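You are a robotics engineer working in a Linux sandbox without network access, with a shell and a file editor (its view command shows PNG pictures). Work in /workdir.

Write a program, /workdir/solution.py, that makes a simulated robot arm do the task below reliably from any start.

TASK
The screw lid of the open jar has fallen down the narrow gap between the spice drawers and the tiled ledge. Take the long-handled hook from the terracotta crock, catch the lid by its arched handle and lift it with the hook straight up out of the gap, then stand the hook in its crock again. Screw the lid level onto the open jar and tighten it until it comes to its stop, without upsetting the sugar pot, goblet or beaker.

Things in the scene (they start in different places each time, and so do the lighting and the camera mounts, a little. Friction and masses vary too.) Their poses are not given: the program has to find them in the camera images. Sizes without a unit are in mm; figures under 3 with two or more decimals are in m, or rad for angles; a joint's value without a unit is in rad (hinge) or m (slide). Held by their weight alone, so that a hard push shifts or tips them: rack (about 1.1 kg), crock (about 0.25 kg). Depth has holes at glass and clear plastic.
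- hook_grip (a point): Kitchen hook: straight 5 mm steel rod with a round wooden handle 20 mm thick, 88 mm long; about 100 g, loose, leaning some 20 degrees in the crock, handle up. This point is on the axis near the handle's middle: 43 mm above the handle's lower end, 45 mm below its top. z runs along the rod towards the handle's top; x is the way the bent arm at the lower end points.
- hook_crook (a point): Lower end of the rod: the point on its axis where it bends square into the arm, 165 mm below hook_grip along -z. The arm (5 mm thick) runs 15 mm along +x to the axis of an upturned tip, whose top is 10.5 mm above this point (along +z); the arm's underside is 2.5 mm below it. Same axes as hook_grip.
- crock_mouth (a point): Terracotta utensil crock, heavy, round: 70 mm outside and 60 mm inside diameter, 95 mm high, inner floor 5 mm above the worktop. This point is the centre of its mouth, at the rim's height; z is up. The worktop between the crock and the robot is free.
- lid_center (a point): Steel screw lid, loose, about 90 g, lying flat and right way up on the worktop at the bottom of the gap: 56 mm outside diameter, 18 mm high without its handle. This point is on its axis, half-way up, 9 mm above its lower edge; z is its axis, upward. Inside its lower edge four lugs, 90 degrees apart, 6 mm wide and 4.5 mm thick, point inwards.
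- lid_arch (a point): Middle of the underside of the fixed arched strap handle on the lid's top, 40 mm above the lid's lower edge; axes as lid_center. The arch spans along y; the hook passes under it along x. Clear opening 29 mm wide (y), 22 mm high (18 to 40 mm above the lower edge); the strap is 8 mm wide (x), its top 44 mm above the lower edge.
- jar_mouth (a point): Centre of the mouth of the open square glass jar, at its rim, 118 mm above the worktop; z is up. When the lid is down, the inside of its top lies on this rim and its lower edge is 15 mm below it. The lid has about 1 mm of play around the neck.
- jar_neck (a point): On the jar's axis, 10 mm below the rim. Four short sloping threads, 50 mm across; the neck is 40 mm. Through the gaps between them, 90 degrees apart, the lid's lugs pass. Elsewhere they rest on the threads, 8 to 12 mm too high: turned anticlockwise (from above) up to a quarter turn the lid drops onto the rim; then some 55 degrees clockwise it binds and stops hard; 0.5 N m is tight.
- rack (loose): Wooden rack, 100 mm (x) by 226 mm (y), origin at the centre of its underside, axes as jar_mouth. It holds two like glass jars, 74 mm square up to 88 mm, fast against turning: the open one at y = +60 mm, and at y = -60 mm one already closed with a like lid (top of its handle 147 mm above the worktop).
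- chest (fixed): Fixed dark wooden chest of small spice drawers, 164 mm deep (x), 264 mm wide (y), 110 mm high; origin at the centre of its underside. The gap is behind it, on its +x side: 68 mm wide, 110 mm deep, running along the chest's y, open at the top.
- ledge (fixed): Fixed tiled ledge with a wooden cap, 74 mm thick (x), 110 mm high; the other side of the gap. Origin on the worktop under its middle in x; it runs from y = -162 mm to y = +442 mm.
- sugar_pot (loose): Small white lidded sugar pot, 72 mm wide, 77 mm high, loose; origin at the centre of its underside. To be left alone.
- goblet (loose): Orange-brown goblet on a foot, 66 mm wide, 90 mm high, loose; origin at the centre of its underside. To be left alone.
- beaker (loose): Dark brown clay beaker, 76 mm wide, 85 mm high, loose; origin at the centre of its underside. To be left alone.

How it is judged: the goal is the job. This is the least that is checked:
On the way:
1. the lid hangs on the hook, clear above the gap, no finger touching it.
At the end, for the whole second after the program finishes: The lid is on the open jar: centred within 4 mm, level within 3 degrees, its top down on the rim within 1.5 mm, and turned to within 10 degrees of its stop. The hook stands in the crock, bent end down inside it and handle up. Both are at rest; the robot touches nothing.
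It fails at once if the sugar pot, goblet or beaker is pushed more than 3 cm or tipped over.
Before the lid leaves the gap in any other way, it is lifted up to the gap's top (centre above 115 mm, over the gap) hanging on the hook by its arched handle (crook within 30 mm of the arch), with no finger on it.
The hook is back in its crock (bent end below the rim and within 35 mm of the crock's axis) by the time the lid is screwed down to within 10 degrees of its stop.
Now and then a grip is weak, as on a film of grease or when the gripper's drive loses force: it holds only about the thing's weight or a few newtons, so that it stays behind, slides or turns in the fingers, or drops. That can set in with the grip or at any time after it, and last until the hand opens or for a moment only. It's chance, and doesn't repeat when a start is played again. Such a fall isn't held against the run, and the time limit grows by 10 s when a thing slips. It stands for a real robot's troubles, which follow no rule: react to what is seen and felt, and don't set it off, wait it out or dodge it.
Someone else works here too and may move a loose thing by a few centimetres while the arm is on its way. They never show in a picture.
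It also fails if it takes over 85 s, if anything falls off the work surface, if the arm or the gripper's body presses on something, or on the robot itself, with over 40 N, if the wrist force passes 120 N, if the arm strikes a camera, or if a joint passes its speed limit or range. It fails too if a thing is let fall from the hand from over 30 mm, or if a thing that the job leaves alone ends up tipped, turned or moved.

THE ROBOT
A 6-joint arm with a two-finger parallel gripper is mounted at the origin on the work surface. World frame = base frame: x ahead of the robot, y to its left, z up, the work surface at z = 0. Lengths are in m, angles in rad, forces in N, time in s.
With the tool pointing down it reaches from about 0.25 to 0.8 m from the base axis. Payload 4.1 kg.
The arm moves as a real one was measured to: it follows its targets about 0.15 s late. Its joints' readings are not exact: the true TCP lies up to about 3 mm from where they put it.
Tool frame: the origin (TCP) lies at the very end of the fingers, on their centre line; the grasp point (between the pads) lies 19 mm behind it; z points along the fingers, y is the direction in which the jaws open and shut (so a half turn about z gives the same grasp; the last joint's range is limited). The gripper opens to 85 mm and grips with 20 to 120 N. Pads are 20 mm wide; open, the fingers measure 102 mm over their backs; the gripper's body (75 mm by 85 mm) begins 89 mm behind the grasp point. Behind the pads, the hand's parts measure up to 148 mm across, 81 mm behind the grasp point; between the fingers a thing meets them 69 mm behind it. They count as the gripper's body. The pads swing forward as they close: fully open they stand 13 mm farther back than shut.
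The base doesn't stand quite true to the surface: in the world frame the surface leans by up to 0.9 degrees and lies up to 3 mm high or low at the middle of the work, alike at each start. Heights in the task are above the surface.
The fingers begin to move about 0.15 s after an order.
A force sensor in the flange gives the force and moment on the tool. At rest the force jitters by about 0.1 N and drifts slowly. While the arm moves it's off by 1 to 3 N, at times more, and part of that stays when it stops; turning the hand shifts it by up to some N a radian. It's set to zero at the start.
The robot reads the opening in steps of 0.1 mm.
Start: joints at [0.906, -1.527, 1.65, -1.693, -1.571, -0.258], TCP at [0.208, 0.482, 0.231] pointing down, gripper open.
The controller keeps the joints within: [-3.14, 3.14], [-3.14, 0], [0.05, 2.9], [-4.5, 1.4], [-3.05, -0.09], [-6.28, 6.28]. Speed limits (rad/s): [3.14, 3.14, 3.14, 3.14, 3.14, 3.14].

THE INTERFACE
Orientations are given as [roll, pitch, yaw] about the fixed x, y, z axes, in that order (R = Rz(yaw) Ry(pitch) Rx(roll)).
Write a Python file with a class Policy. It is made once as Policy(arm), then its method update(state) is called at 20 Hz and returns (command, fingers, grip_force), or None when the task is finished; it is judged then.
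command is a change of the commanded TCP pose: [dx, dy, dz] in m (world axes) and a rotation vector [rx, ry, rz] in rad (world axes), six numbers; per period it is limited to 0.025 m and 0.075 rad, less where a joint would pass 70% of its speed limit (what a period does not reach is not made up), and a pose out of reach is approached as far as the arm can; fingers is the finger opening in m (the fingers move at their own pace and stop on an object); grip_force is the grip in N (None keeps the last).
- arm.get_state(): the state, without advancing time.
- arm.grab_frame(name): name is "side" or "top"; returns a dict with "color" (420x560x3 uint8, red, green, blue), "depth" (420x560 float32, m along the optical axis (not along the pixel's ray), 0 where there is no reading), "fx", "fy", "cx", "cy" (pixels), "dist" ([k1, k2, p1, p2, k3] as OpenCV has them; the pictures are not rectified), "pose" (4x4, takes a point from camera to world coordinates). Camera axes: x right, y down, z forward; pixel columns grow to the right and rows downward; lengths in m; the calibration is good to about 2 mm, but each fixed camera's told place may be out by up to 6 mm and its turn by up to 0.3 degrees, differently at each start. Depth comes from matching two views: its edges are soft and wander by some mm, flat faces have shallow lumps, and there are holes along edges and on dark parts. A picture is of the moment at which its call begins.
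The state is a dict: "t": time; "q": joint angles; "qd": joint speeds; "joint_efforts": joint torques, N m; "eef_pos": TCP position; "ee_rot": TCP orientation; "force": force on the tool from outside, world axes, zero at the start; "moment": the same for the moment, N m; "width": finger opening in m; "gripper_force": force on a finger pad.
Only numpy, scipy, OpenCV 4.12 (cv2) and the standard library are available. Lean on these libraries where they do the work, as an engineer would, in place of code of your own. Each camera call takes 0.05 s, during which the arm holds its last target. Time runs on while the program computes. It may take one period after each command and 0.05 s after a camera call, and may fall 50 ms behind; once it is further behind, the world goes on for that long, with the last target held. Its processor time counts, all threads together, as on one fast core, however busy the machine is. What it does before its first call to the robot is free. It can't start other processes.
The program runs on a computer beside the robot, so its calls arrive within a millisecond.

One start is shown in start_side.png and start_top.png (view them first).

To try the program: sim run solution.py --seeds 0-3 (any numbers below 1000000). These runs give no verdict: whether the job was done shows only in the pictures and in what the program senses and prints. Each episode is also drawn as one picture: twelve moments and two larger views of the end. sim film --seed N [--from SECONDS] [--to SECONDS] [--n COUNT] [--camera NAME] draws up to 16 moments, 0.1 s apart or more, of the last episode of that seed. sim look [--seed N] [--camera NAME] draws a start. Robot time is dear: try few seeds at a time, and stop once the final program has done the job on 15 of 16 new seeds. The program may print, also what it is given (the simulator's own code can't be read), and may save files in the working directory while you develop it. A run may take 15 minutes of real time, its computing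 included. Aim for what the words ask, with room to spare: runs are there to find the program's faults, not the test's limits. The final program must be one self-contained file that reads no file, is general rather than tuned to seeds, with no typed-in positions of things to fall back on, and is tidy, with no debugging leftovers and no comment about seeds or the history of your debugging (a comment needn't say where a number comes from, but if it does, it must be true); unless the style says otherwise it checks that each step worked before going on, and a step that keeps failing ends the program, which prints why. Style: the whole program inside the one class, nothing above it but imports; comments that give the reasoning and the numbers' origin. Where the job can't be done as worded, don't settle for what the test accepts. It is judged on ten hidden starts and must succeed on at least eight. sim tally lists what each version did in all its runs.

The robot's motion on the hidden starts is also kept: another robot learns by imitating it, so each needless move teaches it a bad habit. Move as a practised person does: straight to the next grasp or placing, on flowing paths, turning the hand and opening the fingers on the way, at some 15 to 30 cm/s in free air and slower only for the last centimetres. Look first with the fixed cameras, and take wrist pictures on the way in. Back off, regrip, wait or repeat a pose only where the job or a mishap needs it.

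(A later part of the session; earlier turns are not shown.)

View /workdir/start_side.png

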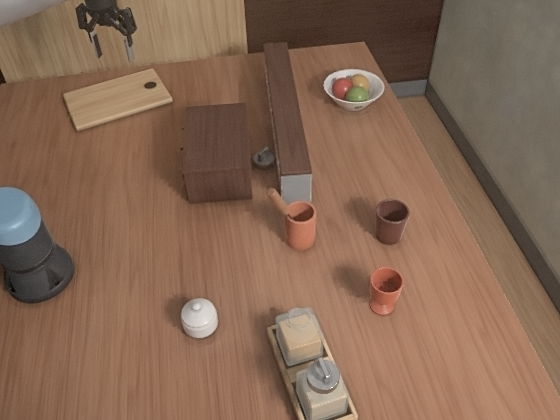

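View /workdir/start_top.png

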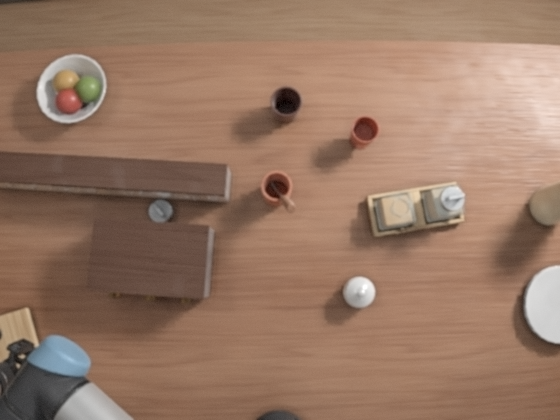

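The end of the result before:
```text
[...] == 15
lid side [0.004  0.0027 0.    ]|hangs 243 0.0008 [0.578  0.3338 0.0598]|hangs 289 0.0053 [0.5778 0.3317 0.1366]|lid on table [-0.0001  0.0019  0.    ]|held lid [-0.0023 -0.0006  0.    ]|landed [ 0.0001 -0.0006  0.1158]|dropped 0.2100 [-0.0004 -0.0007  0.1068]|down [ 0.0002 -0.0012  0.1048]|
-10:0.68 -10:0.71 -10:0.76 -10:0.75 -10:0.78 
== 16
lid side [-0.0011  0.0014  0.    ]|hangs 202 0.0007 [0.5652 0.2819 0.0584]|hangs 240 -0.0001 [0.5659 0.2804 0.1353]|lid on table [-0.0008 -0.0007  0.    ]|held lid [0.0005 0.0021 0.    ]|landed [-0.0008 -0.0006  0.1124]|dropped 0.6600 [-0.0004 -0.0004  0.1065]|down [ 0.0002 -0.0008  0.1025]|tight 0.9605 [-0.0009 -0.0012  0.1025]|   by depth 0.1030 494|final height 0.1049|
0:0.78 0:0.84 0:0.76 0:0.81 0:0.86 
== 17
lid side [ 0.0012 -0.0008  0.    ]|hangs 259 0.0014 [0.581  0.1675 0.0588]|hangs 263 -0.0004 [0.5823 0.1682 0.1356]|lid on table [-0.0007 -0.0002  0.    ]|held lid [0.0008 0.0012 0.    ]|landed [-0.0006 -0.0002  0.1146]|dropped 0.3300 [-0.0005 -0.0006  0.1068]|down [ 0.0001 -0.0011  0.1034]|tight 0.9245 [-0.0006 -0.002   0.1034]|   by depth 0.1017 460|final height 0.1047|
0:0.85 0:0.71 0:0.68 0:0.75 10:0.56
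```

```bash
cd /workdir; echo 9; python3 tb.py 9 7.4 10.5 | cut -c1-150; cut -c1-130 data/s9.txt | egrep -v "edges|lid top"; echo 13; python3 tb.py 13 25.0 26.2; echo 14;python3 tb.py 14 17.9 19.6 2; echo 10; python3 tb.py 10 21.6 22.2;  python3 pl.py 15 21 29; python3 fr.py 9 4 30
```

View /workdir/p.png

View /workdir/o.png

```text
9
7.41 [ 591.97  222.98  247.56] [  0.18  -0.37 -39.69] 113.5 [ 0.00  0.00  0.00] [ 0.00  0.00  0.00] 18.6 43.4
7.46 [ 592.03  222.85  237.82] [  0.17  -0.42 -40.69] 113.5 [-0.06  0.18 -0.01] [-0.01  0.00  0.01] 18.6 43.4
7.51 [ 592.09  222.69  227.50] [  0.14  -0.40 -40.16] 113.5 [-0.29 -0.74 -0.75] [-0.01  0.01  0.00] 18.6 43.4
7.56 [ 592.13  222.50  216.87] [  0.14  -0.32 -37.87] 113.5 [-0.70 -0.27 -0.70] [-0.01 -0.01  0.00] 18.6 43.4
7.61 [ 592.14  222.32  206.30] [  0.15  -0.21 -33.75] 113.5 [-0.32  0.46 -0.84] [-0.02 -0.01  0.01] 18.6 43.4
7.66 [ 592.11  222.15  196.28] [  0.18  -0.07 -27.94] 113.5 [-0.54 -0.67 -0.68] [-0.03 -0.02  0.00] 18.6 43.4
7.71 [ 592.03  222.00  187.25] [  0.26   0.08 -21.83] 113.5 [ 0.46  0.35 -1.11] [-0.03 -0.01  0.01] 18.6 43.4
7.76 [ 591.93  221.88  179.70] [  0.36   0.20 -16.95] 113.5 [ 0.17  0.24 -1.77] [-0.04 -0.01  0.01] 18.6 43.4
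7.81 [ 591.86  221.81  173.77] [  0.43   0.27 -13.28] 113.5 [ 0.34 -0.14 -1.84] [-0.03 -0.02 -0.00] 18.6 43.4
7.86 [ 591.86  221.77  169.28] [  0.43   0.30 -10.50] 113.5 [ 0.47 -0.09 -2.28] [-0.02 -0.01  0.01] 18.6 43.4
7.91 [ 591.86  221.77  165.72] [ 0.43  0.31 -8.01] 113.5 [ 0.09 -0.10 -1.65] [-0.02 -0.01  0.01] 18.6 43.4
7.96 [ 591.86  221.74  162.84] [ 0.43  0.34 -5.49] 113.5 [ 0.46  0.26 -0.57] [-0.02 -0.00  0.01] 18.6 43.4
8.01 [ 592.10  221.77  160.96] [ 0.00  0.00  0.00] 113.5 [-1.89 -2.03 20.53] [-0.12  1.13  0.08] 18.6 45.6
8.06 [ 592.64  221.78  160.78] [-0.54 -0.01  0.18] 113.5 [-4.58 -2.72 29.55] [-0.32  2.46  0.17] 18.6 46.5
8.11 [ 592.58  221.75  160.95] [-0.49  0.01 -0.26] 113.5 [-4.02 -2.17 21.69] [-0.20  1.95  0.14] 18.6 45.9
8.16 [ 592.38  221.66  161.19] [-0.29  0.11 -1.26] 113.5 [-1.99 -1.20 13.93] [-0.04  1.09  0.08] 18.6 45.0
8.21 [ 592.30  221.59  161.28] [-0.20  0.18 -2.50] 113.5 [-1.46 -1.08 11.74] [ 0.03  0.73  0.05] 18.6 44.8
8.26 [ 592.33  221.55  161.23] [-0.23  0.21 -3.86] 113.5 [-1.22 -1.12 13.73] [ 0.03  0.72  0.05] 18.6 44.8
8.31 [ 592.40  221.54  161.04] [-0.31  0.23 -5.14] 113.5 [-2.37 -1.36 19.69] [-0.03  1.17  0.07] 18.6 45.5
8.36 [ 592.61  221.51  160.79] [ 0.00  0.00  0.00] 113.5 [-3.84 -2.29 28.06] [-0.11  1.87  0.13] 18.6 46.3
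8.41 [ 592.88  221.53  160.54] [-0.27 -0.01  0.25] 113.5 [-5.53 -3.14 37.41] [-0.25  2.76  0.19] 18.6 47.4
8.46 [ 592.90  221.47  160.76] [-0.29  0.04  0.03] 113.5 [-4.73 -2.42 27.47] [-0.22  2.41  0.17] 18.6 46.5
8.51 [ 592.71  221.39  161.05] [-0.09  0.12 -0.26] 113.4 [-3.07 -1.51 17.54] [-0.03  1.53  0.10] 18.6 45.4
8.56 [ 592.66  221.34  161.21] [-0.05  0.17 -0.42] 113.4 [-2.05 -0.92 12.83] [ 0.07  1.03  0.07] 18.6 44.9
8.61 [ 592.44  221.27  160.83] [ 0.17  0.24 -0.05] 113.4 [-0.23  0.09 -0.07] [-0.01  0.03  0.00] 24.5 0.0
8.66 [ 592.30  221.22  160.48] [ 0.32  0.30  0.30] 113.4 [ 0.19  0.25  0.13] [ 0.01  0.02 -0.01] 25.9 0.0
8.71 [ 592.28  221.21  160.42] [ 0.34  0.30  0.36] 113.4 [-0.22  0.33  0.40] [ 0.00  0.01 -0.00] 25.9 0.0
8.76 [ 592.29  221.21  160.43] [ 0.33  0.30  0.36] 113.4 [ 0.85  0.12  0.34] [-0.03 -0.20 -0.02] 20.0 0.2
8.81 [ 592.34  221.20  160.53] [ 0.27  0.31  0.25] 113.4 [ 0.13  0.20  1.83] [ 0.00  0.10  0.01] 17.0 37.8
8.86 [ 592.33  221.20  160.54] [ 0.34  0.36  0.53] 113.4 [ 0.16 -0.00  1.27] [-0.00  0.08  0.01] 17.0 37.9
8.91 [ 592.32  221.21  160.56] [ 0.48  0.50  1.29] 113.4 [ 0.22 -0.03  1.61] [ 0.00  0.08  0.01] 17.0 37.9
8.96 [ 592.30  221.24  160.58] [ 0.68  0.68  2.32] 113.4 [-0.07  0.19  0.62] [ 0.01  0.03  0.00] 17.0 37.8
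9.01 [ 592.29  221.28  160.74] [ 0.88  0.83  3.22] 113.4 [-0.03  0.12 -1.12] [ 0.00  0.01  0.01] 17.0 37.7
9.06 [ 592.33  221.34  161.14] [ 0.97  0.92  3.60] 113.4 [-0.28 -0.06 -1.53] [-0.03  0.01  0.00] 17.0 37.7
9.11 [ 592.45  221.47  161.85] [ 0.90  0.84  3.17] 113.4 [-0.23 -0.38 -1.26] [-0.02  0.01  0.00] 17.0 37.7
9.16 [ 592.63  221.62  162.68] [ 0.56  1.08  2.34] 113.4 [ 0.35  0.30 -0.87] [-0.02  0.01  0.00] 17.0 37.7
9.21 [ 592.79  221.77  163.45] [-0.07  2.06  1.57] 113.4 [ 0.22 -0.23 -0.46] [-0.01 -0.00  0.01] 17.0 37.7
9.26 [ 592.87  221.94  163.98] [-0.91  3.69  1.05] 113.4 [ 0.29 -0.39 -1.04] [-0.02 -0.01 -0.00] 17.0 37.7
9.31 [ 592.77  222.33  164.26] [-1.81  5.64  0.77] 113.4 [ 0.21 -0.50 -1.34] [-0.03 -0.02  0.00] 17.0 37.7
9.36 [ 592.47  223.13  164.40] [-2.66  7.58  0.63] 113.4 [ 0.37 -0.31 -1.64] [-0.04 -0.03  0.00] 17.0 37.7
9.41 [ 591.93  224.45  164.47] [-3.36  9.19  0.55] 113.4 [ 0.48 -0.54 -1.36] [-0.05 -0.02  0.01] 17.0 37.7
9.46 [ 591.16  226.27  164.51] [-3.82 10.30  0.52] 113.4 [ 0.17 -0.92 -1.27] [-0.04 -0.02  0.01] 17.0 37.7
9.51 [ 590.21  228.54  164.53] [-4.03 10.76  0.49] 113.4 [ 0.17 -1.24 -1.39] [-0.02 -0.01  0.02] 17.0 37.7
9.56 [ 589.13  231.10  164.53] [-3.94 10.55  0.49] 113.4 [ 0.37 -1.12 -1.17] [-0.01 -0.01  0.02] 17.0 37.7
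9.61 [ 587.99  233.82  164.56] [-3.56  9.63  0.47] 113.4 [-0.49 -0.30 -0.74] [-0.00  0.00  0.00] 17.0 37.7
9.66 [ 586.87  236.47  164.56] [-2.92  8.11  0.46] 113.4 [ 0.28 -0.55 -0.91] [ 0.01  0.01  0.01] 17.0 37.7
9.71 [ 585.83  238.93  164.58] [-2.04  6.04  0.45] 113.4 [ 0.18 -0.61 -0.89] [ 0.03  0.00 -0.00] 17.0 37.7
9.76 [ 584.96  240.97  164.59] [-1.17  4.00  0.87] 113.4 [ 0.14 -0.47 -0.59] [-0.03 -0.00  0.01] 17.0 37.5
9.81 [ 584.30  242.51  164.58] [-0.52  2.46  2.15] 113.4 [ 0.44 -0.57 -0.94] [-0.00  0.00  0.01] 17.0 37.6
9.86 [ 583.87  243.50  164.67] [-0.09  1.47  4.15] 113.4 [ 0.60 -0.77 -0.69] [-0.02 -0.01  0.02] 17.0 37.6
9.91 [ 583.57  244.05  165.00] [ 0.22  0.92  6.62] 113.4 [ 0.71 -0.67 -1.28] [-0.04 -0.01  0.01] 17.0 37.6
9.96 [ 583.46  244.31  165.85] [ 0.33  0.66  9.17] 113.4 [ 0.60 -0.49 -1.71] [-0.05 -0.02  0.01] 17.0 37.6
10.01 [ 583.39  244.46  167.37] [  0.40   0.51  11.54] 113.4 [ 0.03  0.04 -2.11] [-0.06 -0.02  0.01] 17.0 37.7
10.06 [ 583.37  244.54  169.55] [  0.42   0.43  13.59] 113.4 [-0.01 -0.23 -1.59] [-0.06 -0.01  0.01] 17.0 37.7
10.11 [ 583.36  244.58  172.34] [  0.42   0.39  15.19] 113.4 [-0.07 -0.44 -1.46] [-0.07 -0.03  0.01] 17.0 37.7
10.16 [ 583.38  244.58  175.69] [  0.41   0.39  16.23] 113.4 [-0.15 -0.26 -1.29] [-0.06 -0.03  0.00] 17.0 37.7
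10.21 [ 583.39  244.60  179.42] [  0.40   0.37  16.72] 113.4 [ 0.01  0.10 -2.07] [-0.03 -0.01  0.01] 17.0 37.5
10.26 [ 583.37  244.63  183.43] [  0.42   0.34  16.59] 113.4 [ 0.42  0.18 -2.50] [-0.00 -0.01  0.01] 17.0 37.5
10.31 [ 583.41  244.64  187.65] [  0.38   0.33  15.79] 113.4 [ 0.57 -0.52 -2.46] [-0.01 -0.01 -0.00] 17.0 37.7
10.36 [ 583.43  244.65  191.80] [  0.36   0.32  14.43] 113.4 [ 0.68 -0.13 -2.72] [-0.02 -0.05  0.01] 17.0 37.8
10.41 [ 583.46  244.64  195.78] [  0.33   0.33  12.53] 113.4 [ 0.64 -0.04 -2.20] [-0.03 -0.02 -0.00] 17.0 37.7
10.46 [ 583.47  244.64  199.42] [  0.38   0.29  11.23] 113.4 [ 0.32  0.15 -2.18] [-0.00 -0.01  0.01] 17.0 37.6
 0.10 chest [0.47   0.2472 0.    ] [-0.0101 -0.005   0.    ]
 0.10 hook [-158.6369   23.6316] [0.0102 0.004  0.0075]
 0.10 crock [ 0.6015 -0.0194  0.    ] lid [0.5819 0.2459 0.    ] -66.4608 off -0.0044
 0.10 rack [ 0.4815 -0.2423  0.    ] 0.1139 spot [ 0.4016 -0.0129  0.    ] frame [ 0.    -0.    -0.003]
 0.10 STEP reach_hook
 2.81 crock moved [-0.0008  0.0006  0.    ]
 3.86 STEP draw_hook
 4.36 closed 0.0187 41.6740
 5.31 hook seen [ -2.651   -4.0631 -10.9499] spin 10 (10) match 0.65 of 0.71
 5.31 STEP enter_gap
 6.36 hook seen [ -1.9881  -4.0441 -12.0058] spin 0 (-10) match 0.81 of 0.87
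 6.71 hook seen [ -0.0993  -4.1262 -14.1753] spin 0 (160) match 0.74 of 0.83
 7.01 hook seen [  0.4974  -4.7666 -14.7569] spin 0 (0) match 0.77 of 0.87
 7.01 lid side [-0.0021  0.0052  0.    ]
 8.01 STEP regrip_in_gap
 8.86 closed 0.0170 37.8509
 9.16 STEP lift_lid
10.46 hangs 204 0.0002 [0.5826 0.2431 0.0594]
11.06 hangs 316 0.0000 [0.5867 0.2409 0.1362]
11.06 STEP set_lid_down
13.56 STEP unhook
14.36 STEP return_hook
15.06 hook seen [ 2.9707 -2.6536 -4.7808] spin 20 (20) match 0.74 of 0.80
16.41 STEP leave_hook
17.11 STEP take_lid
18.26 handle points 20
18.26 STEP look_for_hook
22.31 handle points 17
13
25.00 [ 483.68 -297.98  104.51] [ 0.24  0.35 -1.21] 79.7 [ 0.00  0.00  0.00] [ 0.00  0.00  0.00] 54.1 23.4
25.05 [ 483.71 -297.95  104.08] [ 0.21  0.32 -0.82] 79.7 [ 0.18 -0.26  0.21] [ 0.03 -0.02  0.00] 54.1 23.8
25.10 [ 483.71 -297.96  103.71] [ 0.21  0.33 -0.49] 79.7 [ 0.22 -0.30 -0.12] [ 0.03 -0.03 -0.00] 54.1 24.1
25.15 [ 483.72 -297.95  103.45] [ 0.20  0.32 -0.27] 79.7 [ 0.08 -0.39  0.10] [ 0.03 -0.02  0.00] 54.1 24.3
25.20 [ 483.72 -297.96  103.29] [ 0.20  0.33 -0.14] 79.7 [ 0.34 -0.23  0.19] [ 0.02 -0.02  0.00] 54.1 24.4
25.25 [ 483.73 -297.95  103.18] [ 0.19  0.32 -0.07] 79.7 [ 0.36 -0.47 -0.05] [ 0.03 -0.02  0.01] 54.1 24.4
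25.30 [ 483.75 -297.95  103.14] [ 0.17  0.32 -0.33] 79.7 [ 0.34 -0.35  0.11] [ 0.02 -0.02  0.01] 54.1 24.4
25.35 [ 483.73 -297.96  103.07] [ 0.18  0.33 -0.56] 79.7 [ 0.37 -0.22  0.15] [ 0.03 -0.02  0.01] 54.1 24.5
25.40 [ 483.74 -297.96  102.98] [ 0.18  0.33 -0.77] 79.6 [-0.07 -0.30  0.37] [ 0.03 -0.02  0.00] 54.1 24.5
25.45 [ 483.73 -297.97  102.80] [ 0.19  0.33 -0.89] 79.3 [ 0.45 -0.25  0.03] [ 0.03 -0.05  0.01] 54.1 24.5
25.50 [ 483.73 -297.95  102.55] [ 0.19  0.32 -0.94] 78.7 [ 0.34 -0.96  0.05] [ 0.02 -0.08  0.02] 54.1 24.6
25.55 [ 483.75 -297.96  102.30] [ 0.16  0.32 -0.99] 77.9 [ 0.91 -0.67 -0.69] [ 0.00 -0.14  0.03] 54.1 24.6
25.60 [ 483.77 -297.95  102.03] [ 0.15  0.32 -1.02] 76.9 [ 0.72 -0.54 -0.69] [ 0.02 -0.08  0.02] 54.1 24.8
25.65 [ 483.75 -297.96  101.73] [ 0.17  0.32 -1.02] 75.5 [ 0.47 -1.29 -0.05] [ 0.03 -0.05  0.02] 54.1 25.1
25.70 [ 483.75 -297.96  101.45] [ 0.17  0.33 -1.04] 73.8 [ 0.60 -0.02  0.03] [ 0.03 -0.07  0.03] 54.1 25.4
25.75 [ 483.77 -297.97  101.17] [ 0.15  0.34 -1.06] 71.8 [ 0.79 -0.46  0.77] [ 0.00 -0.08  0.01] 54.1 25.6
25.80 [ 483.79 -297.98  100.90] [ 0.13  0.35 -1.09] 69.7 [ 0.37 -0.62  0.83] [-0.00 -0.08  0.02] 54.1 25.9
25.85 [ 483.77 -297.99  100.59] [ 0.15  0.36 -1.08] 67.5 [ 0.76  0.34  0.55] [ 0.00 -0.08  0.02] 54.1 26.1
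25.90 [ 483.77 -297.99  100.29] [ 0.15  0.36 -1.08] 65.2 [ 0.04 -0.08  0.02] [-0.03 -0.12  0.01] 54.4 23.0
25.95 [ 483.78 -298.00   99.98] [ 0.14  0.36 -1.07] 63.0 [ 1.03  0.21  0.30] [-0.09 -0.14  0.00] 54.4 23.2
26.00 [ 483.79 -298.01   99.70] [ 0.13  0.38 -1.09] 60.7 [ 0.67  0.10 -0.09] [-0.10 -0.19  0.01] 54.4 23.4
26.05 [ 483.79 -298.03   99.40] [ 0.13  0.40 -1.09] 58.4 [ 1.01 -0.39 -0.15] [-0.11 -0.18  0.02] 54.4 23.4
26.10 [ 483.80 -298.03   99.10] [ 0.12  0.39 -1.09] 56.1 [ 0.35  0.17 -0.23] [-0.10 -0.21 -0.00] 54.4 23.3
26.15 [ 483.82 -298.04   98.81] [ 0.10  0.41 -0.80] 53.8 [ 1.29  0.37  0.06] [-0.19 -0.26  0.00] 54.4 23.2
14
17.91 [391.78 -17.71  -0.22] [ 0.77  0.24  0.22] -102.5 [ 0.00  0.00  0.00] [ 0.00  0.00  0.00] 77.9 0.0
18.01 [391.84 -17.70  -0.60] [ 0.71  0.24  0.60] -102.5 [ 0.34 -0.17 -0.23] [ 0.00 -0.01  0.00] 64.6 0.0
18.11 [392.27 -17.88  -0.32] [ 0.28  0.42  0.32] -102.5 [-2.11  1.19 11.93] [ 0.39  1.04 -0.01] 54.4 24.0
18.21 [392.25 -17.88  -0.32] [ 0.30  0.42  4.69] -102.5 [-1.65  0.89 10.61] [ 0.27  0.79 -0.01] 54.4 24.1
18.31 [391.79 -17.70   0.51] [  0.76   0.24  16.45] -102.5 [ 0.35 -0.17 -2.55] [ 0.01  0.03 -0.00] 54.1 26.5
18.41 [391.60 -17.66   6.30] [ 0.15  0.06 -3.67] -102.5 [ 0.31 -0.77 -1.16] [ 0.02  0.08 -0.01] 53.3 34.0
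18.51 [391.77 -17.92   6.06] [ 0.31  0.38 -3.43] -102.5 [ 0.51  0.42 -1.69] [ 0.00  0.02  0.00] 53.3 34.0
18.61 [391.19 -17.77   3.10] [ 1.22  0.28 -0.47] -102.5 [ 0.38 -0.10 -1.49] [ 0.01  0.03 -0.01] 53.3 34.0
18.71 [391.98 -18.03   2.80] [ 0.57  0.56 -0.17] -102.4 [-5.11  1.36 22.11] [ 0.49  1.93 -0.03] 53.3 35.9
18.81 [392.39 -18.12   2.78] [ 0.16  0.65 -0.15] -102.4 [-5.81  1.47 24.37] [ 0.42  2.19 -0.03] 53.3 36.1
18.91 [392.55 -18.13   2.77] [ 0.01  0.67 -0.91] -102.4 [-5.95  1.36 25.03] [ 0.37  2.26 -0.02] 53.3 36.1
19.01 [392.71 -18.17   2.66] [ 0.00  0.00  0.00] -102.4 [-8.45  2.26 33.68] [ 0.67  2.93 -0.03] 53.3 36.8
19.11 [393.11 -18.38   2.61] [-0.40  0.21  0.05] -102.4 [-8.58  4.08 37.76] [ 1.31  3.16 -0.07] 53.3 37.2
19.21 [393.04 -18.42   2.76] [-0.33  0.25 -0.09] -102.3 [-3.40  4.17 24.91] [ 1.31  1.61 -0.13] 53.3 36.1
19.31 [392.09 -18.37   2.01] [ 0.61  0.20  0.66] -102.3 [ 0.47  0.22 -0.53] [ 0.04  0.02  0.00] 66.8 0.0
19.41 [392.05 -18.41   1.95] [ 0.63  0.34  0.32] -102.3 [ 0.66  0.24 -0.07] [ 0.03 -0.00 -0.00] 77.8 0.0
19.51 [392.05 -18.41   1.84] [ 0.58  0.59 -0.51] -102.3 [ 0.91  0.17  0.01] [ 0.03  0.01  0.01] 77.9 0.0
10
21.60 [ 515.84 -244.79  117.91] [ 0.02  0.15 -1.61] -98.4 [ 0.00  0.00  0.00] [ 0.00  0.00  0.00] 52.3 54.7
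21.65 [ 515.82 -244.90  117.43] [ 0.03  0.21 -1.63] -98.4 [-0.08 -0.93 -1.30] [-0.23 -0.06  0.00] 52.3 54.6
21.70 [ 515.81 -244.97  117.02] [ 0.02  0.22 -1.70] -98.4 [ 0.19 -0.96 -0.51] [-0.36 -0.02  0.00] 52.3 54.7
21.75 [ 515.84 -245.09  116.76] [-0.04  0.29 -1.46] -98.4 [-0.33 -0.54  2.57] [-0.19  0.24 -0.01] 52.3 54.9
21.80 [ 515.88 -245.18  116.53] [-0.12  0.35 -1.18] -98.4 [-1.31  0.15  6.50] [ 0.05  0.56 -0.02] 52.3 55.2
21.85 [ 515.93 -245.25  116.39] [-0.22  0.41 -0.94] -98.4 [-2.01  0.78  8.82] [ 0.24  0.81 -0.03] 52.3 55.5
21.90 [ 515.97 -245.23  116.24] [-0.26  0.38 -0.67] -98.4 [ 0.66  0.54  3.81] [ 0.29 -0.04  0.00] 52.3 55.3
21.95 [ 515.97 -245.13  116.02] [-0.27  0.28 -0.41] -98.4 [ 1.17  0.07 -0.61] [ 0.22 -0.21  0.00] 53.2 42.5
22.00 [ 515.77 -244.92  115.66] [-0.07  0.06 -0.05] -98.1 [ 0.74  1.43 -1.03] [ 0.53 -0.25  0.00] 55.5 8.6
```

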